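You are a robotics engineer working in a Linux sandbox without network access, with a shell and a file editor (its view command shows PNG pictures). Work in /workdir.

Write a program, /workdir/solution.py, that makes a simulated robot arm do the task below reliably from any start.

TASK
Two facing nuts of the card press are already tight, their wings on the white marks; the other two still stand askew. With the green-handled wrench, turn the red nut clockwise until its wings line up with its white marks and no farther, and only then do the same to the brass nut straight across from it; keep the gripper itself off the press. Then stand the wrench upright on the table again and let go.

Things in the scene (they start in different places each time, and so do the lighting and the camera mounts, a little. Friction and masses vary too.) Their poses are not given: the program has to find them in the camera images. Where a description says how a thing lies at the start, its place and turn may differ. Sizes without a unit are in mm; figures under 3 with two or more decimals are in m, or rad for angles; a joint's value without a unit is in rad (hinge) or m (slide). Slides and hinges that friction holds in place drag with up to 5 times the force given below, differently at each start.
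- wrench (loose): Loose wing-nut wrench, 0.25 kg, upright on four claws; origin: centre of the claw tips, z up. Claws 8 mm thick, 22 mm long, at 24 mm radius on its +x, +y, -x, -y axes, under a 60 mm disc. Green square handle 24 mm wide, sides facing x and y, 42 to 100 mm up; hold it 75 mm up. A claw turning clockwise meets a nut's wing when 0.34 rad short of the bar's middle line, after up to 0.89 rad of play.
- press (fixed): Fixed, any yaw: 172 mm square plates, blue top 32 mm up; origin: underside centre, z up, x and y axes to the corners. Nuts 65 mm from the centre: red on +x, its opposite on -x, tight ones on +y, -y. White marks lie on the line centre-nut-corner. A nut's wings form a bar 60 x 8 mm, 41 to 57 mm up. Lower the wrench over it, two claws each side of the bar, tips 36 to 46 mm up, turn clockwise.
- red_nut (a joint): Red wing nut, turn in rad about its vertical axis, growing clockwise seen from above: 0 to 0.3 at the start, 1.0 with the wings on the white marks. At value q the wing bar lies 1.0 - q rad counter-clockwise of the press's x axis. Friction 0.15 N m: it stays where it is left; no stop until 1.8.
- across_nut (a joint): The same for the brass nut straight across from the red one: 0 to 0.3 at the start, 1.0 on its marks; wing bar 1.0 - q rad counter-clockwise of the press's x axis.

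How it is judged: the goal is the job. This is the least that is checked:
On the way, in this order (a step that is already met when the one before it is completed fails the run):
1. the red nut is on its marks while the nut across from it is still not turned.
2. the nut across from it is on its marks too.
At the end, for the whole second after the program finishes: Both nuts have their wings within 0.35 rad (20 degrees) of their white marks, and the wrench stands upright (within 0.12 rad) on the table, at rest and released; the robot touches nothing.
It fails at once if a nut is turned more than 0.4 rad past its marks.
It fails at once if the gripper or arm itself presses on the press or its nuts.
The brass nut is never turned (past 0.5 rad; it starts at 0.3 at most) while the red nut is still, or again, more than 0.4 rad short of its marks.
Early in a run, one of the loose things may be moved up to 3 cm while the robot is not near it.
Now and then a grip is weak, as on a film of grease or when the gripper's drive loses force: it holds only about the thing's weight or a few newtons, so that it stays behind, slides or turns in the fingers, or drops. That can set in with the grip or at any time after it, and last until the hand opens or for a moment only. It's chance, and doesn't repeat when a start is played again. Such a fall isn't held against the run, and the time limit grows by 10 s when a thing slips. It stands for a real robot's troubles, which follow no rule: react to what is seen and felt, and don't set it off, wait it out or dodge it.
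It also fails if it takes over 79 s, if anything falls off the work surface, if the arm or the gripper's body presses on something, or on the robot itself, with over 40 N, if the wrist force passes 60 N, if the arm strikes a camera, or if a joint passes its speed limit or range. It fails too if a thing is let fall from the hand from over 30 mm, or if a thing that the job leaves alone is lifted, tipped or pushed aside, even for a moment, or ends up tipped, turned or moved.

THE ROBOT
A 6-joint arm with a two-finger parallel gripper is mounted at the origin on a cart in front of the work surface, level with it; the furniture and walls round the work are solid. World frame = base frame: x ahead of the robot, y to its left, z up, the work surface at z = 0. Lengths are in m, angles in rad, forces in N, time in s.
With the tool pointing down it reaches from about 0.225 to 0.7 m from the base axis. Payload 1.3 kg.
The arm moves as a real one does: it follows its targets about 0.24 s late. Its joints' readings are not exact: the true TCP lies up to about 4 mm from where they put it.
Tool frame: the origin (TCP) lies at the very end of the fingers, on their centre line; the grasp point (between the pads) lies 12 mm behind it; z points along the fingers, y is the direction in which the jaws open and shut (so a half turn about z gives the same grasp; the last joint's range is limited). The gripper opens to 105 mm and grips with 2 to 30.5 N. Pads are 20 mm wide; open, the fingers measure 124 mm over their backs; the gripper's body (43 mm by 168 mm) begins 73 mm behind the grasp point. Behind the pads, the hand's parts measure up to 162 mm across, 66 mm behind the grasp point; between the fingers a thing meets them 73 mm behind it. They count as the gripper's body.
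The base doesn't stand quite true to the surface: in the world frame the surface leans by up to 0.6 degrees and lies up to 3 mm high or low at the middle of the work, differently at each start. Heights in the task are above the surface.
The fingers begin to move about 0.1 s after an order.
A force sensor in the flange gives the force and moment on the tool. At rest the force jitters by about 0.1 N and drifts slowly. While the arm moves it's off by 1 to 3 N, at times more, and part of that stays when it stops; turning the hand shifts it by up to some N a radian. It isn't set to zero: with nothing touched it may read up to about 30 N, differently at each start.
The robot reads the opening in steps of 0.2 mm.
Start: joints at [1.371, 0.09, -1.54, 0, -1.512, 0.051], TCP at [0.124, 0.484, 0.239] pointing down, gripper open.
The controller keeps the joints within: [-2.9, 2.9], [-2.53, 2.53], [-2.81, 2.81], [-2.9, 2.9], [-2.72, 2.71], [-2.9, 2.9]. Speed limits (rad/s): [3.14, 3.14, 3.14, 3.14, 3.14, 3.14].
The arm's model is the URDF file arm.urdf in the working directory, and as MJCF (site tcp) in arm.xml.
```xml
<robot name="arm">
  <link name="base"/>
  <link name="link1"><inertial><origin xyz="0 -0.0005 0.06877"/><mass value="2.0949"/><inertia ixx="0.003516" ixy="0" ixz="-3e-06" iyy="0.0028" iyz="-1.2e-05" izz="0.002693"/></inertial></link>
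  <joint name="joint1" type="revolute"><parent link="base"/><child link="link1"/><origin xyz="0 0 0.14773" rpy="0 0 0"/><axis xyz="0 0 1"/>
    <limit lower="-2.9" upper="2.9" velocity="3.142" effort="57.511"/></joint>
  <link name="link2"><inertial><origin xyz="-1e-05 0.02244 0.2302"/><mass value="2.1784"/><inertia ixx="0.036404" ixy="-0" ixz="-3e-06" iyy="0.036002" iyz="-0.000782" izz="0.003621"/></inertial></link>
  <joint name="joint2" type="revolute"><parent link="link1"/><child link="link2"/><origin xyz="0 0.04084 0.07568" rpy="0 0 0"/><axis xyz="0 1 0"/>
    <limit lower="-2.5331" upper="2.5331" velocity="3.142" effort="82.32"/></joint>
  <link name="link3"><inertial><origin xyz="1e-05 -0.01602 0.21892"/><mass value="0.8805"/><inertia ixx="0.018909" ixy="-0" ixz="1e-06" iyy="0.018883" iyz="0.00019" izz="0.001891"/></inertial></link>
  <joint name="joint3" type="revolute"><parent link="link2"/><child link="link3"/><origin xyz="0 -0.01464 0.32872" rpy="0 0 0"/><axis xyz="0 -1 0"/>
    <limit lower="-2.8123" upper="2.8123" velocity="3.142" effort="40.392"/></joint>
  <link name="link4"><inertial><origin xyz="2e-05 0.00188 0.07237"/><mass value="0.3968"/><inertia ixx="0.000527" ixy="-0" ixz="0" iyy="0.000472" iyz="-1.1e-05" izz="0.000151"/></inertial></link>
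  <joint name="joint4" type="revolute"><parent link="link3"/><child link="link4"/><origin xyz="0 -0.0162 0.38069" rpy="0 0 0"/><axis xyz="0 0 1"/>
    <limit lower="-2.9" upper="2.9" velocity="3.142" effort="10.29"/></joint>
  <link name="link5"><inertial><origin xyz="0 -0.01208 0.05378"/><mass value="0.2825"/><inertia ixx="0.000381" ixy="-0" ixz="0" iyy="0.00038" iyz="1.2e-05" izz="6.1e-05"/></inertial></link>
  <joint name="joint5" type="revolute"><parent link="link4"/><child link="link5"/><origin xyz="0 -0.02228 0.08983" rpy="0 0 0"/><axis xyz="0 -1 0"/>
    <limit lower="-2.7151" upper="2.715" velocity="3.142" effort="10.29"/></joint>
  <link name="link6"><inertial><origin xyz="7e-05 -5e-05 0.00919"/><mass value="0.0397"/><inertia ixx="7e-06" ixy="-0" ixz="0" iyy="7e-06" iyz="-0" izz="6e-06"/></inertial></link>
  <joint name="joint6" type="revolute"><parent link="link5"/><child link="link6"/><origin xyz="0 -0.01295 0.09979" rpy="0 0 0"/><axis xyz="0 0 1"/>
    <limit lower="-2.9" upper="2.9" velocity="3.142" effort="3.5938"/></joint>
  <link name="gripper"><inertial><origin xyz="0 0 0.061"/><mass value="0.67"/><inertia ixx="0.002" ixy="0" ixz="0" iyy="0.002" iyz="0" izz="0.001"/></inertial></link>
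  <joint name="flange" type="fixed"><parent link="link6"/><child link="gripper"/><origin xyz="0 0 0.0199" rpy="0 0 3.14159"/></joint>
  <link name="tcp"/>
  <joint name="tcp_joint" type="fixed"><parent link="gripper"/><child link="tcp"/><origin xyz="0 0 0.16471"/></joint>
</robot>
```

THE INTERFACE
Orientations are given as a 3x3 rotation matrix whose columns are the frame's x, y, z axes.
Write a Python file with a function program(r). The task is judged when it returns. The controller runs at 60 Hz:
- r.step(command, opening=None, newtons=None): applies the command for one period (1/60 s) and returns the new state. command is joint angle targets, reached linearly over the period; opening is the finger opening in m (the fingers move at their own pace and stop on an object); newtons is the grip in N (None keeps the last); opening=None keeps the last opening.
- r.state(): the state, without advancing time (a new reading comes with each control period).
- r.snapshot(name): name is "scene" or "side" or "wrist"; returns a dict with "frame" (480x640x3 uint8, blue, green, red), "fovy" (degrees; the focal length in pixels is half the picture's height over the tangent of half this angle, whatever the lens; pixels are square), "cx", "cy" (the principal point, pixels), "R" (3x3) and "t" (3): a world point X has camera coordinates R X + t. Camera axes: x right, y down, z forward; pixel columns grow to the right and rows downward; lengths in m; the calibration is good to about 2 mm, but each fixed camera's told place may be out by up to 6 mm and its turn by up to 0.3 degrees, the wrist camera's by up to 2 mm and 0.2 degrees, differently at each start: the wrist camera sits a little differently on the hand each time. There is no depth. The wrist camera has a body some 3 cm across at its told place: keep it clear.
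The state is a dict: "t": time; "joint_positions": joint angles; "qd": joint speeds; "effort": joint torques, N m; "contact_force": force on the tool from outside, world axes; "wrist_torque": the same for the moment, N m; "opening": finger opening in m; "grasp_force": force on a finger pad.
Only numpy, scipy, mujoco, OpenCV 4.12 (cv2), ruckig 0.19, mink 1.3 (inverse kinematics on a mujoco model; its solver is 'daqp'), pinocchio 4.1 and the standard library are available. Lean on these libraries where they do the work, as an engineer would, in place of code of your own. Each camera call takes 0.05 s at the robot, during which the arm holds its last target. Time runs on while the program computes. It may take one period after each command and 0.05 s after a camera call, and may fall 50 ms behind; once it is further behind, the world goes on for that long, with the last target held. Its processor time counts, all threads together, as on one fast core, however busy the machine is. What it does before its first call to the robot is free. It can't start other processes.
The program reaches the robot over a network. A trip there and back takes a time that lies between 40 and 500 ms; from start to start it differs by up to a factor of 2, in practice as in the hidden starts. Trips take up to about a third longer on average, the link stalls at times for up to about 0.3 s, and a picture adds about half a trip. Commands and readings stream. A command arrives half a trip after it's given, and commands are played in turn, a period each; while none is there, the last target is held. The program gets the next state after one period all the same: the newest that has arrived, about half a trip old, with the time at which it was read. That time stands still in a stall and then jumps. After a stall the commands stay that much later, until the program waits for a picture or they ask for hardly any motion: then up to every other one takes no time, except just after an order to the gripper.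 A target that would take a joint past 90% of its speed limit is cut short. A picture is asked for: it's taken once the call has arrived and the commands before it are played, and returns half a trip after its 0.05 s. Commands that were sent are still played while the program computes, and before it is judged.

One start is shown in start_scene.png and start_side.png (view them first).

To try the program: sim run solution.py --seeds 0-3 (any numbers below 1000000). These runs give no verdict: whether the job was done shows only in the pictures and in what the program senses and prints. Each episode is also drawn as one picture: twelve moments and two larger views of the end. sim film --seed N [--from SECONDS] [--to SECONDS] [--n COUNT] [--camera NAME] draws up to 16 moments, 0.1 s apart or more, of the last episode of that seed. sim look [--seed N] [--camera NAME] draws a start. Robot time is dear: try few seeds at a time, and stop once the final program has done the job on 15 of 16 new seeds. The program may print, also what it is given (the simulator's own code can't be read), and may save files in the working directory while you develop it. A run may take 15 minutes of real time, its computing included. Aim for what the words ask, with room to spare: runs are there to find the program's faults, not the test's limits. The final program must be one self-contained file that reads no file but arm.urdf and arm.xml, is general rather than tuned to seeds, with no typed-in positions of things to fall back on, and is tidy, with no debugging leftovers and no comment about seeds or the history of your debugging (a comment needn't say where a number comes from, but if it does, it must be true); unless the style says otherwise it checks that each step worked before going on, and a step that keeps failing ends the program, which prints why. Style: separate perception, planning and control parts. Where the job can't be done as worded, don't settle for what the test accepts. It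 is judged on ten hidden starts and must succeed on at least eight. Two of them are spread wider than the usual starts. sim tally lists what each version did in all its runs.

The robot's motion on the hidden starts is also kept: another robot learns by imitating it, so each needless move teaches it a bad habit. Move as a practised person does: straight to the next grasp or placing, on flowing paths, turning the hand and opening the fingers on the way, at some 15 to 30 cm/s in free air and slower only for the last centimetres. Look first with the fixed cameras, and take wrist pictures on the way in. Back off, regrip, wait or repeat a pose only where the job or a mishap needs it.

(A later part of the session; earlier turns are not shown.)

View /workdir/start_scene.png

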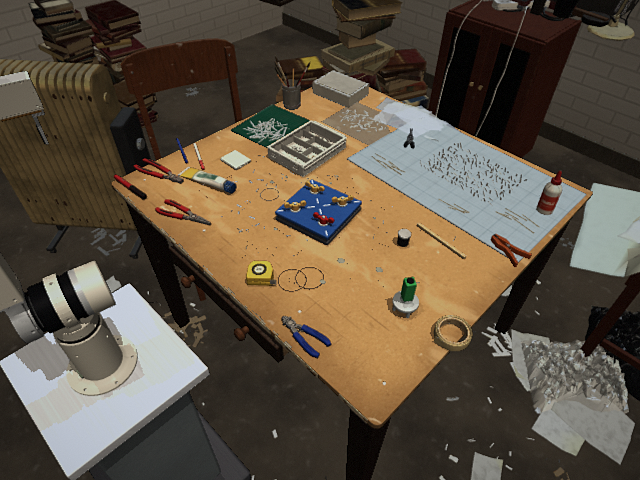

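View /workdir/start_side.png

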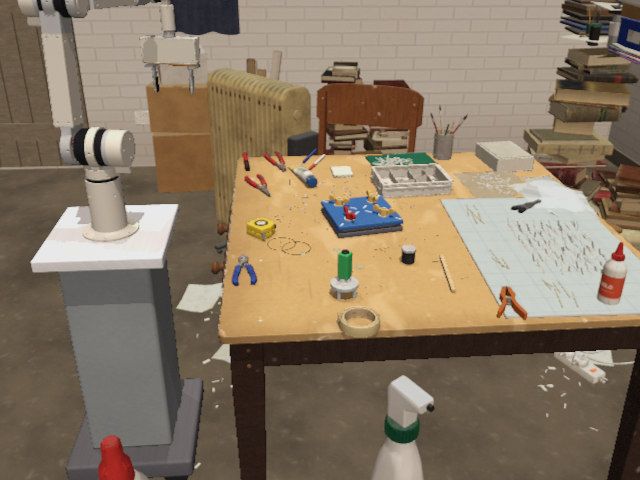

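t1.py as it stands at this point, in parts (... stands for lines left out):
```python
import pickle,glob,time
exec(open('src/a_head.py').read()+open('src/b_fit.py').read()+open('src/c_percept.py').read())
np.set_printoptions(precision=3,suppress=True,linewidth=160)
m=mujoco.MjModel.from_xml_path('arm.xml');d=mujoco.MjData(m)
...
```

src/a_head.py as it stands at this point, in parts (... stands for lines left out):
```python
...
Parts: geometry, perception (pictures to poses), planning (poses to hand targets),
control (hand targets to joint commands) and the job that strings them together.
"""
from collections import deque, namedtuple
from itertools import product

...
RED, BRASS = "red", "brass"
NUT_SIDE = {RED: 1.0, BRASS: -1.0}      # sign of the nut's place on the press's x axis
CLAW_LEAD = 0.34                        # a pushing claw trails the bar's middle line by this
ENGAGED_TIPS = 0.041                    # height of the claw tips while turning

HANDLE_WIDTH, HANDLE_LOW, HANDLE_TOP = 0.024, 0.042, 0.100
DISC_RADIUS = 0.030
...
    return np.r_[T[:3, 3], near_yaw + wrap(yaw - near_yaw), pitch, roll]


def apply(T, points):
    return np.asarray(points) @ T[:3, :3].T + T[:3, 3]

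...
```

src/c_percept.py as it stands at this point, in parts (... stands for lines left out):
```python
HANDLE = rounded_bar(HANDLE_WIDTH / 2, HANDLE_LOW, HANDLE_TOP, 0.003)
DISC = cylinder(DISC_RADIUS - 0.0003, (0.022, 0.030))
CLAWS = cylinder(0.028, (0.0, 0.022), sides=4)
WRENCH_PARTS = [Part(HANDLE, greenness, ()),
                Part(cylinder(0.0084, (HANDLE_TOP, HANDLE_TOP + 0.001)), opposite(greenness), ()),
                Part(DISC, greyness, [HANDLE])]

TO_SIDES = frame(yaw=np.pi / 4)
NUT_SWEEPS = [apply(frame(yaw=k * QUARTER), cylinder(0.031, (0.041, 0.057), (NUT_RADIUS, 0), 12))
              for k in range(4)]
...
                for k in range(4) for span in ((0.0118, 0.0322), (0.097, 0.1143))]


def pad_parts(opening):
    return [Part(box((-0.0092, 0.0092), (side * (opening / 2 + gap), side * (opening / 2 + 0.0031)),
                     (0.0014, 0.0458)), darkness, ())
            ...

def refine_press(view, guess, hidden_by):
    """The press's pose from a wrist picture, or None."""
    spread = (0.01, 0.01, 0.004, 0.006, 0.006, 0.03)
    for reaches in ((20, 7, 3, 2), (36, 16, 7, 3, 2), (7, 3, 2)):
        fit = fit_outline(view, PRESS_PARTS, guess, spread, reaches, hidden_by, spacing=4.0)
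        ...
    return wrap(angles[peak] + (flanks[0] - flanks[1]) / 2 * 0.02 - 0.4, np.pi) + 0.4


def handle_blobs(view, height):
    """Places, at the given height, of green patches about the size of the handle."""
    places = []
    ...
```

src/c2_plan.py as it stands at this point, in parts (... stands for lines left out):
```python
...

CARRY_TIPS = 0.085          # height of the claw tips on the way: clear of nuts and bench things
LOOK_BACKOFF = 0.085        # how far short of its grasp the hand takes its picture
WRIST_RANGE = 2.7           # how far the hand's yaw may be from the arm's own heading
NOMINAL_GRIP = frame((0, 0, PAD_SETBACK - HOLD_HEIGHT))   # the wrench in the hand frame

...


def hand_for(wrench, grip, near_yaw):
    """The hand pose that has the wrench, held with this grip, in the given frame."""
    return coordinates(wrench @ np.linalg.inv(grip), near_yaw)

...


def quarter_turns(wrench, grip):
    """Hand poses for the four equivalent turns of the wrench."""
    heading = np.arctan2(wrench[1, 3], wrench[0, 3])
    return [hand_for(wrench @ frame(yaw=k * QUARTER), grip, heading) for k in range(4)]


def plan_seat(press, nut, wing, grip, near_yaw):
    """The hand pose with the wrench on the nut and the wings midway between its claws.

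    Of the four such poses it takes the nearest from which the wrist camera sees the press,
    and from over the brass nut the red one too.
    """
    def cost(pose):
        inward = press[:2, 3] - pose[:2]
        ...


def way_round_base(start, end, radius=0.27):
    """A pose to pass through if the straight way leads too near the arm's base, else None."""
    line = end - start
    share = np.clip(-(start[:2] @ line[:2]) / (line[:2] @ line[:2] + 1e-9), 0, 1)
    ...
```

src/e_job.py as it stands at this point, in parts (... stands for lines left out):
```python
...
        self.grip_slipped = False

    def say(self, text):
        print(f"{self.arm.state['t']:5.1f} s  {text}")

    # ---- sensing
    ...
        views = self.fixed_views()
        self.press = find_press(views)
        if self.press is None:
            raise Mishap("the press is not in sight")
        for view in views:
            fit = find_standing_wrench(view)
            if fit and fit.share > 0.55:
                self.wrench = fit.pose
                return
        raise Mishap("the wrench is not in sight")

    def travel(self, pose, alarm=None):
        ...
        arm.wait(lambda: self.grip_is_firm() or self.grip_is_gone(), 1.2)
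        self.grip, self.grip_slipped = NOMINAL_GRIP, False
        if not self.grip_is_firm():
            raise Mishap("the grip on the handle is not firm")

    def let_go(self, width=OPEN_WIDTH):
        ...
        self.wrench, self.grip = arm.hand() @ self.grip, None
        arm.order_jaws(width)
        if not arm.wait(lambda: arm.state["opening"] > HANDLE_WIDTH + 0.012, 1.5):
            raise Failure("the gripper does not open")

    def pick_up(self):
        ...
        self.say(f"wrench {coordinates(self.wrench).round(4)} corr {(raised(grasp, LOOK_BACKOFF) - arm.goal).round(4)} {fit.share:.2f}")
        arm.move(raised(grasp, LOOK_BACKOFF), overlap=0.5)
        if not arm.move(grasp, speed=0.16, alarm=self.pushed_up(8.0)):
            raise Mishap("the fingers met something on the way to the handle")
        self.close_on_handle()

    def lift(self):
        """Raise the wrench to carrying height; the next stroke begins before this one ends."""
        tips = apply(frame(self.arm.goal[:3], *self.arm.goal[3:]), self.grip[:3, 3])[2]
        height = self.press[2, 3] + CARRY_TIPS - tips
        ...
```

```bash
cd /workdir; python - <<'E'
p='src/a_head.py';s=open(p).read()
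s=s.replace("ENGAGED_TIPS = 0.041                    # height of the claw tips while turning\n","ENGAGED_TIPS = 0.042                    # height of the claw tips while turning\nRESTING_TIPS = 0.035                    # and with the disc lying on the wings\n")
s=s.replace('''def apply(T''','''def pose_frame(pose):
    return frame(pose[:3], *pose[3:])


def apply(T''')
open(p,'w').write(s)

p='src/c_percept.py';s=open(p).read()
a=s.index("WRENCH_PARTS = [");b=s.index("TO_SIDES =")
s=s[:a]+'''CAP = cylinder(0.0084, (HANDLE_TOP, HANDLE_TOP + 0.001))

'''+s[b:]
s=s.replace('''def pad_parts(''','''def wrench_parts(view, wrench):
    """The wrench's outlines; which piece hides which depends on where the camera is."""
    eye = apply(np.linalg.inv(wrench), view.pose[:3, 3])
    if eye[2] > HANDLE_TOP + 0.03:
        return [Part(HANDLE, greenness, ()), Part(CAP, opposite(greenness), ()),
                Part(DISC, greyness, [HANDLE])]
    return [Part(HANDLE, greenness, [DISC]), Part(DISC, greyness, [HANDLE])]


def pad_parts(''')
s=s.replace("spread = (0.01, 0.01, 0.004, 0.006, 0.006, 0.03)","spread = (0.01, 0.01, 0.004, 0.01, 0.01, 0.03)")
a=s.index("def handle_blobs");b=s.index("Glance = ")
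s=s[:a]+'''def handle_pixels(view, height):
    """Centres of the green patches that, at the given height, have about the handle's size."""
    centres = []
    for blob in view.blobs(greenness, 0.07, 50):
        place = view.on_plane(blob.mean(0), height)
        area = len(blob) * (np.linalg.norm(place - view.pose[:3, 3]) / view.focal) ** 2
        if within_reach(place) and 2.5e-4 < area < 3.5e-3:
            centres.append(blob.mean(0))
    return centres


def best_wrench(view, guesses, spread, reaches, hidden_by, least_share, spacing=4.0):
    """The best of the fits that start from the guesses, or None if it isn't convincing."""
    fits = [fit_outline(view, wrench_parts(view, guess), guess, spread, reaches, hidden_by, spacing)
            for guess in guesses]
    fits = [fit for fit in fits if fit.share > least_share and fit.matched > 30]
    return max(fits, key=lambda fit: fit.share).pose if fits else None


def likeliest(view, poses, hidden_by, count):
    """The wrench poses that best put the handle on green and the disc on grey, judged coarsely."""
    small, shown = view.image[::4, ::4], view.cover(hidden_by)[::4, ::4] == 0
    green = greenness(small) > 0.07
    rewards = [(shown * reward).astype(np.float32) for reward in
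               (np.where(greyness(small) > 0.33, 0.4, -0.4), np.where(green, 1.0, -1.0))]
    half = (-HANDLE_WIDTH / 2, HANDLE_WIDTH / 2)
    solids = (DISC, box(half, half, (HANDLE_LOW, HANDLE_TOP)))

    def score(pose):
        drawn = np.zeros(green.shape, np.uint8)
        for label, solid in enumerate(solids, 1):
            hull = cv2.convexHull(np.round(view.project(apply(pose, solid)) * 4).astype(np.int32))
            cv2.fillConvexPoly(drawn, hull, label, shift=4)
        return rewards[0][drawn == 1].sum() + rewards[1][drawn == 2].sum()

    return sorted(poses, key=score, reverse=True)[:count]


def find_standing_wrench(view, hidden_by=(), close=True):
    """The pose of a wrench that stands on the table, from close by or from a fixed camera; or None."""
    guesses = [frame((*view.on_plane(pixel, 0.072)[:2], 0), yaw)
               for pixel in handle_pixels(view, 0.072) for yaw in np.arange(3) * QUARTER / 3]
    spread = (0.01, 0.01, 0.003, 0.008, 0.008, 0.3)
    if close:
        return best_wrench(view, guesses, spread, (12, 5, 2), hidden_by, 0.75)
    return best_wrench(view, guesses, spread, (3, 2), hidden_by, 0.55, spacing=1.5)


def find_wrench_near(view, guess, hidden_by):
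    """The wrench's pose, allowing for it to have slid, swung or twisted about the grasp; or None."""
    spread, reaches = (0.004, 0.004, 0.008, 0.08, 0.08, 0.2), (10, 4, 2)
    wrench = best_wrench(view, [guess], spread, reaches, hidden_by, 0.8)
    if wrench is None:
        about, back = frame((0, 0, HOLD_HEIGHT)), frame((0, 0, -HOLD_HEIGHT))
        swings = [(0, 0), *((a * i, a * j) for a in (0.1, 0.2, 0.35, 0.5)
                            for i, j in ((1, 0), (-1, 0), (0, 1), (0, -1)))]
        guesses = [guess @ about @ frame((0, 0, -slide), 0, *swing) @ frame(yaw=twist) @ back
                   for slide in np.arange(0, 0.037, 0.006) for swing in swings for twist in (0, 0.5, -0.5)]
        wrench = best_wrench(view, [guess, *likeliest(view, guesses, hidden_by, 5)], spread,
                             (14, 7, 3, 2), hidden_by, 0.6)
    return wrench


def find_wrench_anyhow(view, hidden_by):
    """The pose of a wrench that stands, leans or lies on the table or the press; or None."""
    angles = [(heading, lean, roll) for lean in np.arange(0, 2.1, 0.2)
              for heading in np.linspace(0, 2 * np.pi, 1 + round(24 * np.sin(lean)), endpoint=False)
              for roll in np.arange(3) * QUARTER / 3]
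    turns = Rotation.from_euler("ZYZ", angles).as_matrix()
    middle = np.array([0, 0, (HANDLE_LOW + HANDLE_TOP) / 2])
    depths = -((np.vstack([HANDLE, DISC, CLAWS]) - middle) @ turns[:, 2].T).min(0)
    guesses = []
    for pixel in handle_pixels(view, 0.05):
        poses = []
        for (turn, depth), floor in product(zip(turns, depths), (0.0, PLATE_TOP)):
            pose = np.eye(4)
            pose[:3, :3], pose[:3, 3] = turn, view.on_plane(pixel, floor + depth) - turn @ middle
            poses.append(pose)
        guesses += likeliest(view, poses, hidden_by, 8)
    return best_wrench(view, guesses, (0.02, 0.02, 0.02, 0.2, 0.2, 0.3), (12, 7, 4, 2), hidden_by, 0.6)


'''+s[b:]
open(p,'w').write(s)

p='src/d_control.py';s=open(p).read()
s=s.replace('''        self.data = mujoco''','''        self.model.joint("joint3").range[1] = -0.2   # the elbow never locks straight
        self.data = mujoco''')
a=s.index("    def step(self)");b=s.index("    def start(")
s=s[:a]+'''    def solve(self, configuration, pose, rounds):
        self.ik_task.set_target(mink.SE3.from_matrix(pose_frame(pose) @ FLIP))
        for _ in range(rounds):
            change = mink.solve_ik(configuration, [self.ik_task], 1.0, "daqp", damping=1e-5,
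                                   limits=self.ik_limits)
            configuration.integrate_inplace(change, 1.0)

    def can_follow(self, poses):
        """Whether the arm can pass through the poses with its wrist bent and well above the table."""
        trial = mink.Configuration(self.model, self.ik.q)
        for start, end in zip([self.goal, *poses], poses):
            for pose in np.linspace(start, end, 10)[1:]:
                self.solve(trial, pose, 4)
                if (np.abs(self.ik_task.compute_error(trial)).max() > 0.001
                        or not 0.4 < abs(trial.q[4]) < 2.3 or trial.data.body("link5").xpos[2] < 0.13):
                    return False
        return True

    def step(self):
        for stroke in self.strokes:
            stroke.clock += PERIOD
        self.strokes = [stroke for stroke in self.strokes if stroke.time_left > 0]
        self.target = self.goal - sum(stroke.rest() for stroke in self.strokes)
        self.solve(self.ik, self.target, 2)
        self.state = self.robot.step(self.ik.q, *self.jaws)
        self.jaws = (None, None)
        self.history.append(self.state)

'''+s[b:]
a=s.index("    def start(");b=s.index("    def halt(")
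s=s[:a]+'''    def move(self, pose, speed=0.28, spin=1.6, overlap=0.0, alarm=None):
        """Add a stroke to the pose and run until at most `overlap` seconds of motion are left.

        Returns False if the alarm halted the arm.
        """
        self.strokes.append(Stroke(pose - self.goal, speed, spin))
        self.goal = np.array(pose)
        while any(stroke.time_left > overlap for stroke in self.strokes):
            self.step()
            if alarm and alarm():
                self.halt()
                return False
        return True

'''+s[b:]
s=s.replace("angle = max(np.abs(change[3:]).max(), 1e-4)","angle = max(np.abs(change[3:] * (1, 2, 2)).max(), 1e-4)   # tilting goes at half the pace")
s=s.replace('''    def step(self):''','''    def jaws_still(self):
        return np.ptp([state["opening"] for state in self.history]) < 0.0005

    def step(self):''')
s=s.replace("        self.history.append(self.state)\n","        if self.state[\"t\"] > self.history[-1][\"t\"]:\n            self.history.append(self.state)\n")
open(p,'w').write(s)
E
cat > src/c2_plan.py <<'E'
# ======================================================================== planning
# A pose is the hand's (x, y, z, yaw, pitch, roll); a grip is the wrench's frame in the hand frame.

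CARRY_TIPS = 0.085          # height of the wrench's lowest point on the way: clear of nuts and bench things
LOOK_BACKOFF = 0.085        # how far short of its grasp the hand takes its picture
WRIST_RANGE = 2.7           # how far the hand's yaw may be from the arm's own heading
FULL_SWEEP = 1.5            # the most the hand turns to tighten one nut
OPEN_WIDTH = 0.070
NARROW_WIDTH = 0.050        # opening for reaching down to a wrench that has fallen over
NOMINAL_GRIP = frame((0, 0, PAD_SETBACK - HOLD_HEIGHT))

Grasp = namedtuple("Grasp", "pose grip opening")


def raised(pose, height):
    return pose + [0, 0, height, 0, 0, 0]


def turned(pose, angle):
    return pose + [0, 0, 0, angle, 0, 0]


def shifted(pose, offset):
    """The hand pose moved along the hand's own axes."""
    return np.r_[apply(pose_frame(pose), offset), pose[3:]]


def backed_off(pose, distance=LOOK_BACKOFF):
    return shifted(pose, (0, 0, distance))


def heading_of(place):
    return np.arctan2(place[1], place[0])


def hand_for(wrench, grip):
    """The hand pose that has the wrench, held with this grip, in the given frame."""
    return coordinates(wrench @ np.linalg.inv(grip), heading_of(wrench[:2, 3]))


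def wrist_allows(pose, sweep=0.0):
    offset = pose[3] - heading_of(pose)
    return max(abs(offset), abs(offset - sweep)) < WRIST_RANGE


def quarter_turns(wrench, grip):
    """Hand poses for the four equivalent turns of the wrench."""
    return [hand_for(wrench @ frame(yaw=k * QUARTER), grip) for k in range(4)]


def nearest_turn(wrench, grip, yaw, sweep=0.0):
    poses = [pose for pose in quarter_turns(wrench, grip) if wrist_allows(pose, sweep)]
    return min(poses, key=lambda pose: abs(pose[3] - yaw))


def stands_on_table(wrench):
    return tilt_of(wrench) < 0.06 and abs(wrench[2, 3]) < 0.012


def lowest_point(wrench):
    return np.vstack(wrench_solids(wrench))[:, 2].min()


def nut_under(wrench, press):
    """The nut that the wrench's claws are down around, or None."""
    for nut in NUT_SIDE:
        offset = wrench[:3, 3] - nut_place(press, nut, ENGAGED_TIPS)
        if np.hypot(*offset[:2]) < 0.012 and abs(offset[2]) < 0.011 and tilt_of(wrench) < 0.3:
            return nut
    return None


def clearance(pose, opening, press):
    """Least gap from the fingers, the gripper's body and its camera to the table and the press."""
    across = [side * (opening / 2 + depth) for side in (1, -1) for depth in (0, 0.010)]
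    points = np.vstack([box((-0.010, 0, 0.010), across, np.arange(0, 0.07, 0.012)),
                        box((-0.022, 0.022), np.linspace(-0.084, 0.084, 9), (0.078, 0.12)),
                        box((0.052, 0.092), (-0.02, 0.02), (0.125, 0.165))])
    points = apply(np.linalg.inv(press @ TO_SIDES) @ pose_frame(pose), points)
    folded, height = np.abs(points[:, :2]), points[:, 2]
    to_plate = np.maximum(folded.max(1) - PLATE_HALF, height - PLATE_TOP)
    to_nuts = np.maximum(np.linalg.norm(folded - NUT_RADIUS / np.sqrt(2), axis=1) - 0.030, height - 0.057)
    return min(height.min(), to_plate.min() - 0.002, to_nuts.min() - 0.002)


def plan_grasp(wrench, press, start, can_follow):
    """Take the handle from its end if the wrench is about upright, else slantwise; None if neither works."""
    if tilt_of(wrench) < 0.45:
        sweep = FULL_SWEEP if nut_under(wrench, press) else 0.0
        return Grasp(nearest_turn(wrench, NOMINAL_GRIP, start[3], sweep), NOMINAL_GRIP, OPEN_WIDTH)
    options = []
    for k, askew, slant, (hold, depth) in product(
            range(4), (0, 0.3, -0.3, 0.6, -0.6), np.arange(-1.35, 1.4, 0.15),
            ((HOLD_HEIGHT, PAD_SETBACK), (0.068, 0.006), (0.085, 0.006))):
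        grip = np.linalg.inv(frame((0, 0, hold), 0, slant) @ frame((0, 0, -depth)))
        pose = hand_for(wrench @ frame(yaw=k * QUARTER + askew), grip)
        lean = tilt_of(pose_frame(pose))
        if lean < 0.9 and wrist_allows(pose):
            gap = clearance(pose, NARROW_WIDTH, press)
            if gap > 0.003:
                cost = (slant ** 2 + 1.5 * lean ** 2 + 2 * abs(askew) + 0.1 * abs(pose[3] - start[3])
                        - 100 * min(gap, 0.008) - 20 * depth)
                options.append((cost, Grasp(pose, grip, NARROW_WIDTH)))
    options.sort(key=lambda option: option[0])
    return next((grasp for _, grasp in options[:40] if can_follow([backed_off(grasp.pose), grasp.pose])), None)


def on_nut(press, nut, claw, tips=ENGAGED_TIPS):
    """The wrench's frame on the nut, with a claw this far counter-clockwise of the marks."""
    return press @ frame((NUT_SIDE[nut] * NUT_RADIUS, 0, tips), claw)


def claw_angle(wrench, press, expected):
    """Angle from the marks of the claw that is nearest the expected angle."""
    return expected + wrap(yaw_of(wrench) - yaw_of(press) - expected, QUARTER)


def plan_seat(press, nut, wing, grip, yaw):
    """The hand pose with the wrench on the nut and the wings midway between its claws.

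    Of the four such poses it takes the nearest from which the wrist camera sees the press,
    and from over the brass nut the red one too.
    """
    def cost(pose):
        bearing = abs(wrap(heading_of(press[:2, 3] - pose[:2]) - pose[3]))
        poor_view = bearing > 1.5 * QUARTER or (nut == BRASS and bearing < 0.5 * QUARTER)
        return abs(pose[3] - yaw) + 2.0 * poor_view

    poses = quarter_turns(on_nut(press, nut, wing + QUARTER / 2), grip)
    return min((pose for pose in poses if wrist_allows(pose, FULL_SWEEP)), key=cost)


def plan_stand(place, grip, start, can_follow):
    """The hand pose that stands the wrench at the place with the least turning, or None."""
    axis = grip[:3, 2]
    pitch, roll = -np.arcsin(axis[0]), np.arctan2(axis[1], axis[2])
    for turn in sorted(np.arange(-12, 13) * 0.25, key=abs):
        hand = frame((0, 0, 0), start[3] + turn, pitch, roll)
        pose = np.r_[place - apply(hand, grip[:3, 3]), start[3] + turn, pitch, roll]
        if wrist_allows(pose) and (tilt_of(grip) < 0.3
                                   or can_follow([raised(pose, CARRY_TIPS), pose, backed_off(pose)])):
            return pose
    return None


def way_round_base(start, end, radius=0.27):
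    """A pose to pass through if the straight way leads too near the arm's base, else None."""
    line = end - start
    share = np.clip(-(start[:2] @ line[:2]) / (line[:2] @ line[:2] + 1e-9), 0, 1)
    via = start + share * line
    gap = np.linalg.norm(via[:2])
    if gap >= radius - 0.02 or not 0.1 < share < 0.9:
        return None
    via[:2] *= (radius + 0.02) / gap
    return via


E
cat > src/e_job.py <<'E'
# ============================================================================= job

GRIP_FORCE = 30.5
WING_START = 0.85           # middle of the range the wings start in, from the marks
WING_AIM = 0.005            # the turn stops this short of the marks, so as not to pass them
WING_DONE = 0.08            # a turn that ends this near the marks is good
WING_OFF = 0.20             # a tightened nut seen this far from its marks is taken up again
MISHAPS_PER_STEP = 4
MOST_STEPS = 50


class Job:
    """Keeps what is known of the scene, and from that picks and runs the next step."""

    def __init__(self, robot):
        self.arm = Arm(robot)
        self.camera = None
        self.press = None
        self.wings = {RED: WING_START, BRASS: WING_START}   # from the marks; None while unknown
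        self.tight = set()
        self.wrench = None          # its frame where it was last seen or left out of the hand
        self.wrench_lost = False
        self.grip = None            # None while the hand is empty
        self.grip_doubted = False
        self.home = None            # where the wrench stood at first
        self.finished = False

    def say(self, text):
        print(f"{self.arm.state['t']:5.1f} s  {text}")

    # ---- feeling

    def grip_is_firm(self):
        return (abs(self.arm.state["opening"] - HANDLE_WIDTH) < 0.003
                and self.arm.felt("grasp_force") > 0.6 * GRIP_FORCE)

    def grip_is_gone(self):
        return self.arm.state["opening"] < HANDLE_WIDTH - 0.004

    def grip_fails(self):
        return self.grip_is_gone() or not (self.grip_doubted or self.grip_is_firm())

    def pushed_up(self, newtons):
        """A test for the hand being pushed up harder than it is now."""
        rest = self.arm.felt("contact_force", 8)[2]
        return lambda: self.arm.felt("contact_force")[2] - rest > newtons

    def strained(self, newtons=25.0, moment=1.4):
        """A test for the load on the hand changing by more than free motion or a nut's friction explain."""
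        force, torque = self.arm.felt("contact_force", 8), self.arm.felt("wrist_torque", 8)
        return lambda: (np.linalg.norm(self.arm.felt("contact_force") - force) > newtons
                        or abs(self.arm.felt("wrist_torque")[2] - torque[2]) > moment)

    # ---- seeing

    def glance(self):
        shot = self.arm.snapshot("wrist")
        return self.camera.glance(shot, self.arm.state["opening"])

    def fixed_views(self):
        return [View(self.arm.snapshot(name)) for name in ("scene", "side")]

    def held_wrench(self):
        return pose_frame(self.arm.goal) @ self.grip

    def see_grip(self, glance):
        wrench = find_wrench_near(glance.view, glance.hand @ self.grip, glance.gripper)
        if wrench is None or self.grip_is_gone():
            raise Mishap("the wrench is not seen in the hand")
        grip = np.linalg.inv(glance.hand) @ wrench
        if np.linalg.norm(grip[:3, 3] - self.grip[:3, 3]) > 0.005 or not self.grip_is_firm():
            self.say("the grip is weak, or the wrench has moved in the fingers")
            self.grip_doubted = True
        self.grip = grip
        return wrench

    def see_press(self, glance, wrench):
        """Update the press and the wings in sight. False if the press isn't recognised."""
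        hidden = glance.gripper + wrench_solids(wrench)
        press = refine_press(glance.view, self.press, hidden)
        if press is None:
            return False
        self.press = press
        for nut in self.wings:
            angle = wing_angle(glance.view, press, nut, hidden)
            if angle is not None:
                self.wings[nut] = angle
                if angle > WING_OFF:
                    self.tight.discard(nut)
        return True

    def see_work(self):
        glance = self.glance()
        wrench = self.see_grip(glance)
        if not self.see_press(glance, wrench):
            raise Mishap("the press is not recognised in the wrist picture")
        return wrench

    def see_loose_wrench(self):
        glance = self.glance()
        wrench = None
        if not self.wrench_lost:
            wrench = (find_standing_wrench(glance.view, glance.gripper) if self.home is None
                      else find_wrench_near(glance.view, self.wrench, glance.gripper))
        if wrench is None:
            wrench = find_wrench_anyhow(glance.view, glance.gripper)
        self.wrench_lost = wrench is None
        if self.wrench_lost:
            raise Mishap("the wrench is not recognised in the wrist picture")
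        self.wrench = wrench
        if not stands_on_table(wrench):
            self.see_press(glance, wrench)
        elif self.home is None:
            self.home = wrench[:3, 3]

    # ---- moving

    def travel(self, pose, alarm=None):
        via = way_round_base(self.arm.goal, pose)
        if via is not None and not self.arm.move(via, overlap=0.5, alarm=alarm):
            return False
        return self.arm.move(pose, alarm=alarm)

    def lift(self):
        """Raise the wrench to carrying height; the next stroke begins before this one ends."""
        height = self.press[2, 3] + CARRY_TIPS - lowest_point(self.held_wrench())
        if height > 0.005 and not self.arm.move(raised(self.arm.goal, height), overlap=0.35,
                                                 alarm=self.grip_fails):
            raise Mishap("the grip failed in lifting")

    def carry(self, pose):
        if np.linalg.norm(pose[:2] - self.arm.goal[:2]) > 0.015 or pose[2] > self.arm.goal[2]:
            self.lift()
        strained = self.strained()
        if not self.travel(pose, alarm=lambda: self.grip_fails() or strained()):
            raise Mishap("the grip failed, or the wrench met something, on the way")

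    def clear_hand(self):
        """Draw the open fingers back from the handle, if they are near it."""
        handle = apply(self.wrench, (0, 0, HOLD_HEIGHT))
        depth = apply(np.linalg.inv(pose_frame(self.arm.goal)), handle)
        if np.hypot(*depth[:2]) < 0.08 and depth[2] > -0.05:
            self.arm.move(backed_off(self.arm.goal, min(depth[2] + 0.065, LOOK_BACKOFF)))

    def set_down(self, rest):
        """Lower the wrench to the hand pose at which it should be borne, feel for that, and let go."""
        arm = self.arm
        borne, blocked = self.pushed_up(2.0), self.pushed_up(10.0)
        if arm.goal[2] - rest[2] > 0.012 and not arm.move(
                raised(rest, 0.008), speed=0.16, overlap=0.25, alarm=lambda: self.grip_is_gone() or blocked()):
            raise Mishap("the wrench dropped, or met something, on the way down")
        for depth in (0.002, 0.005, 0.008):
            arm.move(raised(rest, -depth), speed=0.03, alarm=blocked)
            low = lambda: arm.hand()[2, 3] < rest[2] + 0.004
            if arm.wait(lambda: low() and (borne() or self.grip_doubted), 0.7) or not self.grip_is_firm():
                break
        else:
            raise Mishap("nothing is felt under the wrench")
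        self.wrench, self.grip = pose_frame(rest) @ self.grip, None
        arm.order_jaws(OPEN_WIDTH)
        if not arm.wait(lambda: arm.state["opening"] > HANDLE_WIDTH + 0.016, 2.0):
            raise Failure("the gripper does not open")

    def seat(self, nut):
        """Bring the wrench over the nut, look, and lower its claws round the wings."""
        arm, above = self.arm, CARRY_TIPS - ENGAGED_TIPS

        def plan():
            wing = WING_START if self.wings[nut] is None else self.wings[nut]
            return plan_seat(self.press, nut, wing, self.grip, arm.goal[3])

        lookout = raised(plan(), above)
        self.carry(shifted(lookout, (-0.04, 0, 0.01)) if self.wings[nut] is None else lookout)
        self.see_work()
        if self.wings[nut] is None:
            raise Mishap(f"the wings of the {nut} nut can't be seen")
        seat = plan()
        self.say(f"DBG {nut} wings {self.wings} corr {(raised(seat, above) - arm.goal).round(4)} grip {coordinates(self.grip).round(4)} press {coordinates(self.press).round(3)}")
        arm.move(raised(seat, above), overlap=0.3)
        landed = self.pushed_up(7.0)
        if not arm.move(seat, speed=0.08, overlap=0.1, alarm=lambda: landed() or self.grip_is_gone()):
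            arm.move(raised(seat, above))
            raise Mishap("the wrench did not go down over the nut")

    # ---- steps

    def survey(self):
        arm = self.arm
        self.camera = WristCamera(arm.snapshot("wrist"), arm.hand(), arm.state["opening"])
        views = self.fixed_views()
        self.press = find_press(views)
        if self.press is None:
            raise Mishap("the press is not in sight")
        for view in views:
            self.wrench = find_standing_wrench(view, close=False)
            if self.wrench is not None:
                return
        raise Mishap("the wrench is not in sight")

    def search(self):
        """Find a lost wrench: below the hand, or else where the fixed cameras show its handle."""
        arm = self.arm
        arm.move(np.r_[arm.goal[:2], max(arm.goal[2], 0.17), arm.goal[3], 0, 0])
        arm.settle(0.01)
        try:
            self.see_loose_wrench()
        except Mishap:
            places = [view.on_plane(pixel, 0.04)
                      for view in self.fixed_views() for pixel in handle_pixels(view, 0.04)]
            place = min(places or [self.wrench[:3, 3]],
                        key=lambda place: np.linalg.norm(place - self.wrench[:3, 3]))
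            yaw = heading_of(place) + wrap(arm.goal[3] - heading_of(place) + 1.0, np.pi)
            self.travel(shifted(np.r_[place[:2], 0.19, yaw, 0, 0], (-0.04, 0, 0)))
            self.see_loose_wrench()

    def pick_up(self):
        arm = self.arm

        def plan(start):
            grasp = plan_grasp(self.wrench, self.press, start, arm.can_follow)
            if grasp is None:
                raise Failure("the wrench lies where the hand can't take it safely")
            return grasp

        grasp = plan(arm.goal)
        in_place = (np.linalg.norm(grasp.pose[:3] - arm.goal[:3]) < 0.04
                    and np.abs(grasp.pose[4:] - arm.goal[4:]).max() < 0.35)
        if in_place:
            arm.wait(arm.jaws_still, 0.6)
        else:
            self.clear_hand()
            heading = heading_of(self.wrench[:2, 3])
            grasp = plan(turned(arm.goal, np.clip(arm.goal[3], heading - 1.3, heading + 1.3) - arm.goal[3]))
            arm.order_jaws(grasp.opening)
            self.travel(backed_off(grasp.pose))
        self.see_loose_wrench()
        grasp = plan(arm.goal)
        self.say(f"DBG wrench {coordinates(self.wrench).round(4)} corr {(backed_off(grasp.pose) - arm.goal).round(4)} grasp {grasp.pose.round(3)}")
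        if not in_place:
            arm.order_jaws(grasp.opening)
            arm.move(backed_off(grasp.pose), overlap=0.5)
        elif np.linalg.norm(grasp.pose[:3] - arm.goal[:3]) > 0.05:
            raise Mishap("the wrench did not stay where it was put")
        upright = grasp.grip is NOMINAL_GRIP
        if not arm.move(grasp.pose, speed=0.16 if upright else 0.06, alarm=self.pushed_up(8.0)):
            raise Mishap("the fingers met something on the way to the handle")
        arm.settle(0.004 if upright else 0.002)
        arm.order_jaws(0.0, GRIP_FORCE)
        arm.wait(lambda: self.grip_is_firm() or self.grip_is_gone()
                 or (arm.state["opening"] < 0.04 and arm.jaws_still()), 2.0)
        self.grip, self.grip_doubted = grasp.grip, False
        if not self.grip_is_firm():
            raise Mishap("the grip on the handle is not firm")

    def tighten(self, nut):
        """Seat the wrench, unless it is on the nut already, and turn the wings onto the marks."""
        arm = self.arm
        if nut_under(self.held_wrench(), self.press) != nut or self.wings[nut] is None:
            self.seat(nut)
        if nut != self.next_nut() or self.grip_doubted:
            return
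        wing = self.wings[nut]
        claw = claw_angle(self.held_wrench(), self.press, wing + QUARTER / 2)
        square = nearest_turn(on_nut(self.press, nut, claw), self.grip, arm.goal[3])
        if np.linalg.norm(square[:3] - arm.goal[:3]) > 0.004:
            arm.move(square, speed=0.05, overlap=0.1)
        start_yaw, end = arm.goal[3], CLAW_LEAD + WING_AIM
        goal = nearest_turn(on_nut(self.press, nut, end), self.grip, start_yaw - (claw - end))
        if abs(start_yaw - goal[3] - (claw - end)) > 0.2:
            self.grip_doubted = True
            raise Mishap("the wrist has no room for the turn")
        self.wings[nut], strained = None, self.strained()
        arm.move(goal, spin=1.2, alarm=lambda: self.grip_fails() or strained())
        arm.settle(0.01, 0.03, 0.8)
        wrench = self.see_work()
        if nut_under(wrench, self.press) != nut:
            raise Mishap("the wrench has come off the nut")
        # A wrench that twists in the fingers can only have lagged behind the hand.
        claw = claw_angle(wrench, self.press, claw + wrap(yaw_of(arm.hand()) - start_yaw) + 0.45)
        self.wings[nut] = min(wing, claw - CLAW_LEAD)
        self.say(f"DBG off {(wrench[:3, 3] - nut_place(self.press, nut, ENGAGED_TIPS)).round(4)} grip {coordinates(self.grip).round(4)} open {arm.state['opening']:.4f}")
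        if self.wings[nut] > WING_DONE:
            raise Mishap(f"the {nut} nut stopped {self.wings[nut]:.2f} rad short of its marks")
        self.tight.add(nut)
        self.say(f"the {nut} nut is on its marks ({self.wings[nut]:+.3f} rad short)")
        arm.move(turned(arm.goal, 0.25), overlap=0.25)   # free the claws from the wings

    def put_back(self):
        """Stand the wrench where it stood at first."""
        def plan():
            stand = plan_stand(self.home, self.grip, self.arm.goal, self.arm.can_follow)
            if stand is None:
                raise Failure("the arm can't stand the wrench up with this grip")
            return stand

        self.lift()
        self.carry(raised(plan(), CARRY_TIPS))
        self.see_grip(self.glance())
        stand = plan()
        if np.abs(raised(stand, CARRY_TIPS) - self.arm.goal)[[0, 1, 4, 5]].max() > 0.03:
            self.arm.move(raised(stand, CARRY_TIPS), overlap=0.3)
        self.set_down(stand)

    def put_down_nearby(self):
        """Give up a poor grip at the nearest place that will bear the wrench."""
        arm, wrench = self.arm, self.held_wrench()
        if np.linalg.norm(wrench[:2, 3] - self.wrench[:2, 3]) < 0.015 and not nut_under(self.wrench, self.press):
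            self.set_down(raised(arm.goal, min(lowest_point(self.wrench) - lowest_point(wrench), 0)))
            return
        places = {nut: nut_place(self.press, nut, 0) for nut in NUT_SIDE if tilt_of(self.grip) < 0.3}
        places[None] = self.home
        nut = min(places, key=lambda key: np.linalg.norm(places[key][:2] - wrench[:2, 3]))
        if nut is None:
            self.put_back()
            return
        if nut_under(wrench, self.press) != nut:
            self.seat(nut)
        self.set_down(raised(arm.goal, nut_place(self.press, nut, RESTING_TIPS)[2] - self.held_wrench()[2, 3]))

    def withdraw(self):
        self.clear_hand()
        self.see_loose_wrench()
        self.finished = stands_on_table(self.wrench)

    # ---- deciding

    def next_nut(self):
        return next((nut for nut in (RED, BRASS) if nut not in self.tight), None)

    def next_step(self):
        nut = self.next_nut()
        if self.wrench is None:
            return "look over the bench", self.survey
        if self.grip is None:
            if self.wrench_lost:
                return "find the wrench", self.search
            if nut is None and stands_on_table(self.wrench):
                return "withdraw", self.withdraw
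            return "pick up the wrench", self.pick_up
        if self.grip_doubted:
            return "put the wrench down to take it anew", self.put_down_nearby
        if nut is None or tilt_of(self.grip) > 0.3:
            return "stand the wrench on the table", self.put_back
        return f"tighten the {nut} nut", lambda: self.tighten(nut)

    def take_stock(self):
        """After a mishap: find out whether, and how, the wrench is still held."""
        arm = self.arm
        if self.wrench is None:
            return
        arm.halt()
        if self.grip is not None:
            dropped_at = arm.hand() @ self.grip
            try:
                if not self.grip_is_gone():
                    arm.settle(0.006, timeout=0.4)
                self.see_grip(self.glance())
                return
            except Mishap:
                self.wrench, self.grip = dropped_at, None
        self.wrench_lost = True
        arm.order_jaws(OPEN_WIDTH)
        arm.wait(lambda: arm.state["opening"] > HANDLE_WIDTH + 0.016, 2.0)
        if arm.goal[2] < 0.13:
            arm.move(backed_off(arm.goal, 0.06), overlap=0.3)

    def run(self):
        mishaps = Counter()
        for _ in range(MOST_STEPS):
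            name, step = self.next_step()
            self.say(name)
            try:
                step()
            except Mishap as mishap:
                self.say(f"mishap: {mishap}")
                mishaps[name] += 1
                if mishaps[name] > MISHAPS_PER_STEP:
                    raise Failure(f"'{name}' keeps failing: {mishap}") from mishap
                self.take_stock()
            if self.finished:
                self.say("done: both nuts are on their marks and the wrench stands on the table")
                return
        raise Failure("the job makes no headway")


def program(r):
    try:
        Job(r).run()
    except Failure as failure:
        print("Stopped:", failure)
E
sed -i 's/from collections import deque, namedtuple/from collections import Counter, deque, namedtuple/' src/a_head.py
cat > dev_tail.py <<'E'

import sys,json,os;sys.path.insert(0,'/workdir')
from rec import Rec
import traceback
np.set_printoptions(suppress=True,linewidth=200,legacy='1.25')
class Inj(Rec):
    """fault: [step name, delay, kind, value, duration]"""
    def step(s,q,o=None,n=None):
        if o is not None:
            s.want=(o,n)
            if s.active and o>0.03: s.active=False
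        if s.fault and s.t0 is not None and s.state()['t']>s.t0+s.fault[1]:
            _,_,kind,val,dur=s.fault;s.fault=None;s.active=True;s.until=s.state()['t']+dur;print('   INJECT',s.state()['t'],kind,val)
            o,n=(0.,val) if kind=='force' else (val,30.)
        elif s.active and s.state()['t']>s.until: s.active=False;o,n=s.want
        return super().step(q,o,n)
def program(r):
    r=Inj(r);r.active=False;r.t0=None
    r.fault=json.load(open('fault.json')) if os.path.exists('fault.json') else None
    job=Job(r);say=job.say
    def say2(t):
        say(t)
        if r.fault and r.t0 is None and t.startswith(r.fault[0]): r.t0=job.arm.state['t']
    job.say=say2
    try:
        job.run()
    except Exception: traceback.print_exc(file=sys.stdout)
    a=job.arm
    if job.grip is None:
        a.move(raised(a.goal,.04),overlap=.2);a.move(np.r_[job.press[:2,3],.16,np.clip(a.goal[3],-2,2),0,0],speed=.4);g=job.glance();P=refine_press(g.view,job.press,g.gripper)
        print('TRUTH',[wing_angle(g.view,P,n,g.gripper) for n in(RED,BRASS)])
    r.save('r')
E
sh build.sh; sim run dev.py --seeds 4-11
```

```text
seed 4: ran (24.57 s, 0.09 s of it while the program computed)
  peaks (forces smoothed over 0.04 s; joint_speed as a share of its limit): {'wrist_N': 3.38, 'joint_speed': 0.43}
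  printed:
      0.0 s  look over the bench
      0.4 s  pick up the wrench
      4.3 s  DBG wrench [ 0.46   -0.2965  0.0058  0.9127  0.0006 -0.0033] corr [ 0.0195 -0.0152  0.0089 -0.0604  0.0055 -0.0016] grasp [ 0.46  -0.296  0.069  0.913  0.001 -0.003]
      6.0 s  tighten the red nut
      8.3 s  DBG red wings {'red': 0.7200000000000012, 'brass': 0.85} corr [ 0.0069 -0.0024  0.0057 -0.1469 -0.0017 -0.0013] grip [-0.0004  0.0002 -0.0638  0.0169 -0.0009  0.0016] press [ 0.534  0.068  0.005 -2.498  0.003 -0.   ]
     11.1 s  DBG off [0.0002 0.0001 0.0002] grip [-0.0006  0.0001 -0.0637  0.0259  0.0012  0.0013] open 0.0241
     11.1 s  the red nut is on its marks (+0.032 rad short)
     11.4 s  tighten the brass nut
     12.9 s  DBG brass wings {'red': 0.020000000000000573, 'brass': 0.7200000000000012} corr [-0.0001  0.0004 -0.0011  0.009   0.0021  0.0007] grip [-0.0004  0.0002 -0.0635  0.0176 -0.0002  0.0015] press [ 0.534  0.068  0.004 -2.497  0.005  0.   ]
     15.4 s  DBG off [0.0004 0.0003 0.0001] grip [ 0.     -0.     -0.0636  0.0284 -0.0058 -0.0012] open 0.0241
     15.4 s  the brass nut is on its marks (+0.033 rad short)
     15.8 s  stand the wrench on the table
     20.1 s  withdraw
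     21.0 s  done: both nuts are on their marks and the wrench stands on the table
    TRUTH [0.020000000000000573, 0.04000000000000059]
    saved data/r_215050_1543.pk
seed 5: ran (25.11 s, 0.05 s of it while the program computed)
  peaks (forces smoothed over 0.04 s; joint_speed as a share of its limit): {'wrist_N': 3.98, 'joint_speed': 0.39}
  printed:
      0.0 s  look over the bench
      0.4 s  pick up the wrench
      4.5 s  DBG wrench [ 0.5313 -0.3411 -0.0024  0.1952 -0.0073  0.0036] corr [-0.0291  0.0077  0.0023 -0.6245  0.003   0.0023] grasp [ 0.531 -0.341  0.061  0.195 -0.007  0.004]
      6.6 s  tighten the red nut
      8.8 s  DBG red wings {'red': 0.8800000000000013, 'brass': 0.8400000000000013} corr [ 0.0059  0.0007  0.0007  0.0354 -0.0069  0.0041] grip [ 0.0004  0.0003 -0.0619 -0.0046 -0.0061  0.0036] press [ 0.681 -0.018  0.002 -1.371  0.009  0.012]
     11.5 s  DBG off [-0.0002  0.0002 -0.0014] grip [ 0.0006  0.0002 -0.0619  0.0067 -0.0092  0.0019] open 0.0238
     11.5 s  the red nut is on its marks (+0.034 rad short)
     11.9 s  tighten the brass nut
     13.5 s  DBG brass wings {'red': 0.020000000000000573, 'brass': 0.8400000000000013} corr [-0.0001  0.0003 -0.0004  0.0002 -0.0061  0.0035] grip [ 0.0005  0.0003 -0.0617  0.0067 -0.0065  0.003 ] press [ 0.681 -0.018  0.002 -1.37   0.011  0.014]
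     16.2 s  DBG off [-0.0002  0.0007 -0.0014] grip [ 0.0005  0.0001 -0.0617  0.0083 -0.0079  0.0014] open 0.0238
     16.2 s  the brass nut is on its marks (+0.026 rad short)
     16.6 s  stand the wrench on the table
     20.6 s  withdraw
     21.6 s  done: both nuts are on their marks and the wrench stands on the table
    TRUTH [0.030000000000000804, 0.020000000000000573]
    saved data/r_215050_1540.pk
seed 6: ran (24.72 s, 0.1 s of it while the program computed)
  peaks (forces smoothed over 0.04 s; joint_speed as a share of its limit): {'wrist_N': 4.17, 'joint_speed': 0.4}
  printed:
      0.0 s  look over the bench
      0.5 s  pick up the wrench
      4.4 s  DBG wrench [ 0.5203 -0.2678  0.0029  1.3034 -0.0045  0.0005] corr [ 0.0176 -0.0121  0.0059 -0.0328  0.0021  0.0017] grasp [ 0.52  -0.268  0.066  1.303 -0.004  0.001]
      6.0 s  tighten the red nut
      8.0 s  DBG red wings {'red': 0.9800000000000014, 'brass': 0.9300000000000016} corr [-0.0017 -0.0073  0.0032  0.1251 -0.0063 -0.002 ] grip [ 0.0002  0.0002 -0.0623  0.0017  0.0014  0.002 ] press [ 0.585 -0.053  0.004 -0.66   0.001  0.005]
     11.0 s  DBG off [ 0.0004 -0.0004  0.0002] grip [ 0.0001  0.0002 -0.0624  0.0046  0.0014  0.002 ] open 0.0238
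     11.0 s  the red nut is on its marks (+0.020 rad short)
     11.4 s  tighten the brass nut
     13.2 s  DBG brass wings {'red': 5.551115123125783e-16, 'brass': 0.9500000000000016} corr [ 0.0002  0.0002  0.0004  0.024  -0.0014  0.0024] grip [ 0.0002  0.0001 -0.0623  0.0005  0.0012  0.0015] press [ 0.585 -0.053  0.004 -0.66   0.002  0.006]
     16.2 s  DBG off [ 0.0005 -0.0004  0.0002] grip [ 0.0002  0.     -0.0622  0.0024  0.0013  0.0002] open 0.0238
     16.2 s  the brass nut is on its marks (+0.022 rad short)
     16.6 s  stand the wrench on the table
     20.4 s  withdraw
     21.5 s  done: both nuts are on their marks and the wrench stands on the table
    TRUTH [0.010000000000000786, 0.020000000000000573]
    saved data/r_215049_1546.pk
seed 7: ran (25.92 s, 0.12 s of it while the program computed)
  peaks (forces smoothed over 0.04 s; joint_speed as a share of its limit): {'wrist_N': 3.89, 'joint_speed': 0.38}
  printed:
      0.0 s  look over the bench
      0.4 s  pick up the wrench
      4.5 s  DBG wrench [ 0.5092 -0.3602  0.0007  0.5952 -0.0149 -0.0042] corr [-0.0104 -0.0102  0.0029  0.069  -0.0085 -0.0065] grasp [ 0.508 -0.36   0.064  0.595 -0.015 -0.004]
      6.1 s  tighten the red nut
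      8.8 s  DBG red wings {'red': 0.6900000000000014, 'brass': 0.7600000000000012} corr [ 0.0047 -0.0106  0.0047 -0.2007 -0.0132  0.0082] grip [-0.0002  0.0002 -0.0626 -0.0043 -0.0004  0.0019] press [ 0.585  0.1    0.006 -1.407  0.009  0.014]
     11.7 s  DBG off [ 0.      0.0001 -0.0004] grip [-0.0003  0.0001 -0.0625 -0.0009  0.0014  0.001 ] open 0.0238
     11.7 s  the red nut is on its marks (+0.011 rad short)
     12.1 s  tighten the brass nut
     13.7 s  DBG brass wings {'red': 0.010000000000000786, 'brass': 0.7600000000000012} corr [0.     0.0003 0.     0.0021 0.0026 0.0041] grip [-0.0002  0.0002 -0.0626 -0.003  -0.001   0.002 ] press [ 0.584  0.101  0.005 -1.407  0.011  0.016]
     16.3 s  DBG off [-0.0001  0.0007 -0.0007] grip [-0.0002  0.0002 -0.0625  0.0003 -0.0005  0.0017] open 0.0238
     16.3 s  the brass nut is on its marks (+0.027 rad short)
     16.7 s  stand the wrench on the table
     21.1 s  withdraw
     22.1 s  done: both nuts are on their marks and the wrench stands on the table
    TRUTH [0.020000000000000573, 0.010000000000000786]
    saved data/r_215052_1544.pk
seed 8: ran (25.26 s, 0.05 s of it while the program computed)
  peaks (forces smoothed over 0.04 s; joint_speed as a share of its limit): {'wrist_N': 3.91, 'joint_speed': 0.6}
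  printed:
      0.0 s  look over the bench
      0.4 s  pick up the wrench
      4.5 s  DBG wrench [ 0.5439 -0.3362 -0.      1.3805  0.0008 -0.0055] corr [ 0.0098 -0.0004  0.0012 -0.1175  0.0029  0.0038] grasp [ 0.544 -0.336  0.063  1.38   0.001 -0.006]
      6.1 s  tighten the red nut
      9.0 s  DBG red wings {'red': 0.8000000000000015, 'brass': 0.8200000000000013} corr [-0.0027  0.0041 -0.0003 -0.0598 -0.0046  0.0049] grip [ 0.0012  0.     -0.0615  0.0038 -0.0008  0.0001] press [ 0.486  0.095  0.001  1.706 -0.005 -0.005]
     11.7 s  DBG off [-0.      0.0001 -0.0003] grip [ 0.0013  0.     -0.0615  0.003  -0.002   0.0003] open 0.0238
     11.7 s  the red nut is on its marks (+0.021 rad short)
     12.1 s  tighten the brass nut
     13.7 s  DBG brass wings {'red': 0.030000000000000804, 'brass': 0.8100000000000015} corr [ 0.0008 -0.0002  0.0006 -0.0264 -0.0006 -0.0029] grip [ 0.0013  0.0001 -0.0615  0.003  -0.0019  0.0008] press [ 0.487  0.094  0.001  1.71  -0.002 -0.006]
     16.3 s  DBG off [ 0.0001 -0.0006 -0.0002] grip [ 0.0011  0.0001 -0.0613  0.0054  0.0009  0.001 ] open 0.0238
     16.3 s  the brass nut is on its marks (+0.031 rad short)
     16.7 s  stand the wrench on the table
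     20.6 s  withdraw
     21.6 s  done: both nuts are on their marks and the wrench stands on the table
    TRUTH [0.04000000000000059, 0.020000000000000573]
    saved data/r_215090_1573.pk
seed 9: ran (23.9 s, 0.16 s of it while the program computed)
  peaks (forces smoothed over 0.04 s; joint_speed as a share of its limit): {'wrist_N': 4.73, 'joint_speed': 0.52}
  printed:
      0.0 s  look over the bench
      0.5 s  pick up the wrench
      4.1 s  DBG wrench [ 0.5166 -0.2292  0.0002  1.4717  0.0048 -0.0029] corr [ 0.0205 -0.0007  0.0022 -0.0273  0.0084  0.0008] grasp [ 0.516 -0.229  0.063  1.472  0.005 -0.003]
      5.8 s  tighten the red nut
      8.1 s  DBG red wings {'red': 0.9000000000000014, 'brass': 0.7800000000000012} corr [ 0.0091  0.0004 -0.0009  0.0557 -0.0003 -0.0004] grip [ 0.0009  0.0001 -0.0622  0.0067 -0.0049  0.0006] press [ 0.711 -0.031 -0.     1.571 -0.001 -0.005]
     10.9 s  DBG off [ 0.      0.0012 -0.0017] grip [ 0.001   0.0001 -0.062   0.0026 -0.0052  0.0003] open 0.0238
     10.9 s  the red nut is on its marks (+0.015 rad short)
     11.3 s  tighten the brass nut
     13.0 s  DBG brass wings {'red': 0.020000000000000795, 'brass': 0.7800000000000012} corr [ 0.0008 -0.0002  0.0004 -0.0185 -0.0018 -0.0027] grip [ 0.001   0.0001 -0.0622  0.0049 -0.0049  0.0014] press [ 0.711 -0.032  0.     1.576  0.002 -0.005]
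     15.6 s  DBG off [ 0.0001 -0.0008 -0.0003] grip [ 0.0009 -0.     -0.0621  0.0065 -0.0042 -0.0004] open 0.0238
     15.6 s  the brass nut is on its marks (+0.025 rad short)
     16.0 s  stand the wrench on the table
     19.4 s  withdraw
     20.4 s  done: both nuts are on their marks and the wrench stands on the table
    TRUTH [-0.009999999999999232, 0.030000000000000804]
    saved data/r_215090_1576.pk
seed 10: ran (22.97 s)
  peaks (forces smoothed over 0.04 s; joint_speed as a share of its limit): {'wrist_N': 4.6, 'joint_speed': 0.44}
  printed:
      0.0 s  look over the bench
      0.4 s  pick up the wrench
      3.9 s  DBG wrench [ 0.4801 -0.2156  0.0024  0.7948 -0.0077  0.0024] corr [ 0.0011 -0.0297  0.004   0.0827 -0.0061 -0.0011] grasp [ 0.48  -0.216  0.065  0.795 -0.008  0.002]
      5.7 s  tighten the red nut
      7.5 s  DBG red wings {'red': 0.9600000000000014, 'brass': 0.7800000000000012} corr [-0.0019 -0.0071  0.0029  0.1229 -0.0072 -0.0007] grip [-0.0003  0.0002 -0.0622 -0.005   0.0005  0.0015] press [ 0.559 -0.027  0.004 -2.21   0.007 -0.002]
     10.4 s  DBG off [ 0.0001 -0.      0.0002] grip [-0.0003  0.0001 -0.062  -0.0006  0.002   0.0008] open 0.0238
     10.4 s  the red nut is on its marks (+0.026 rad short)
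     10.8 s  tighten the brass nut
     12.2 s  DBG brass wings {'red': 0.010000000000000786, 'brass': 0.7800000000000012} corr [ 0.0001  0.0005 -0.0006  0.0043  0.0022  0.0004] grip [-0.0003  0.0002 -0.0622 -0.0044  0.0006  0.0018] press [ 0.559 -0.027  0.003 -2.21   0.008 -0.001]
     14.9 s  DBG off [ 0.0003  0.0004 -0.0002] grip [-0.0002  0.0001 -0.0623 -0.0022 -0.0021  0.0009] open 0.0238
     14.9 s  the brass nut is on its marks (+0.025 rad short)
     15.3 s  stand the wrench on the table
     18.9 s  withdraw
     19.8 s  done: both nuts are on their marks and the wrench stands on the table
    TRUTH [0.020000000000000573, 0.020000000000000573]
    saved data/r_215080_1579.pk
seed 11: ran (23.93 s, 0.07 s of it while the program computed)
  peaks (forces smoothed over 0.04 s; joint_speed as a share of its limit): {'wrist_N': 7.03, 'joint_speed': 0.52}
  printed:
      0.0 s  look over the bench
      0.4 s  pick up the wrench
      4.2 s  DBG wrench [ 0.4677 -0.2481 -0.002  -0.062  -0.0148 -0.0048] corr [ 0.001   0.0269 -0.0007  0.0273  0.0069 -0.013 ] grasp [ 0.467 -0.248  0.061  1.509  0.005 -0.015]
      5.9 s  tighten the red nut
      8.0 s  DBG red wings {'red': 0.7900000000000015, 'brass': 0.8400000000000013} corr [ 0.0166  0.0097 -0.0013 -0.078   0.012  -0.0048] grip [ 0.0009  0.0001 -0.0624  0.0062 -0.0029  0.0008] press [ 0.648 -0.007 -0.     2.823  0.004  0.009]
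     10.8 s  DBG off [ 0.0021 -0.0007  0.0009] grip [ 0.0007 -0.     -0.0623  0.0032 -0.0012 -0.0007] open 0.0238
     10.8 s  the red nut is on its marks (+0.019 rad short)
     11.2 s  tighten the brass nut
     12.8 s  DBG brass wings {'red': 0.030000000000000804, 'brass': 0.8200000000000013} corr [ 0.001   0.0005 -0.0004 -0.0302  0.0062 -0.0077] grip [ 0.0009  0.0001 -0.0624  0.0059 -0.0028  0.0015] press [ 0.649 -0.009 -0.001  2.838  0.017  0.001]
     15.4 s  DBG off [ 0.0005 -0.0003 -0.0016] grip [ 0.0006  0.0003 -0.0623  0.003   0.0005  0.0028] open 0.0238
     15.4 s  the brass nut is on its marks (+0.033 rad short)
     15.8 s  stand the wrench on the table
     19.6 s  withdraw
     20.5 s  done: both nuts are on their marks and the wrench stands on the table
    TRUTH [0.020000000000000573, 0.04000000000000059]
    saved data/r_215087_1587.pk
seed 4 drawn, picture: /workdir/pics/film_21_4.png
seed 5 drawn, picture: /workdir/pics/film_21_5.png
seed 6 drawn, picture: /workdir/pics/film_21_6.png
seed 7 drawn, picture: /workdir/pics/film_21_7.png
seed 8 drawn, picture: /workdir/pics/film_21_8.png
seed 9 drawn, picture: /workdir/pics/film_21_9.png
seed 10 drawn, picture: /workdir/pics/film_21_10.png
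seed 11 drawn, picture: /workdir/pics/film_21_11.png
8 run
```

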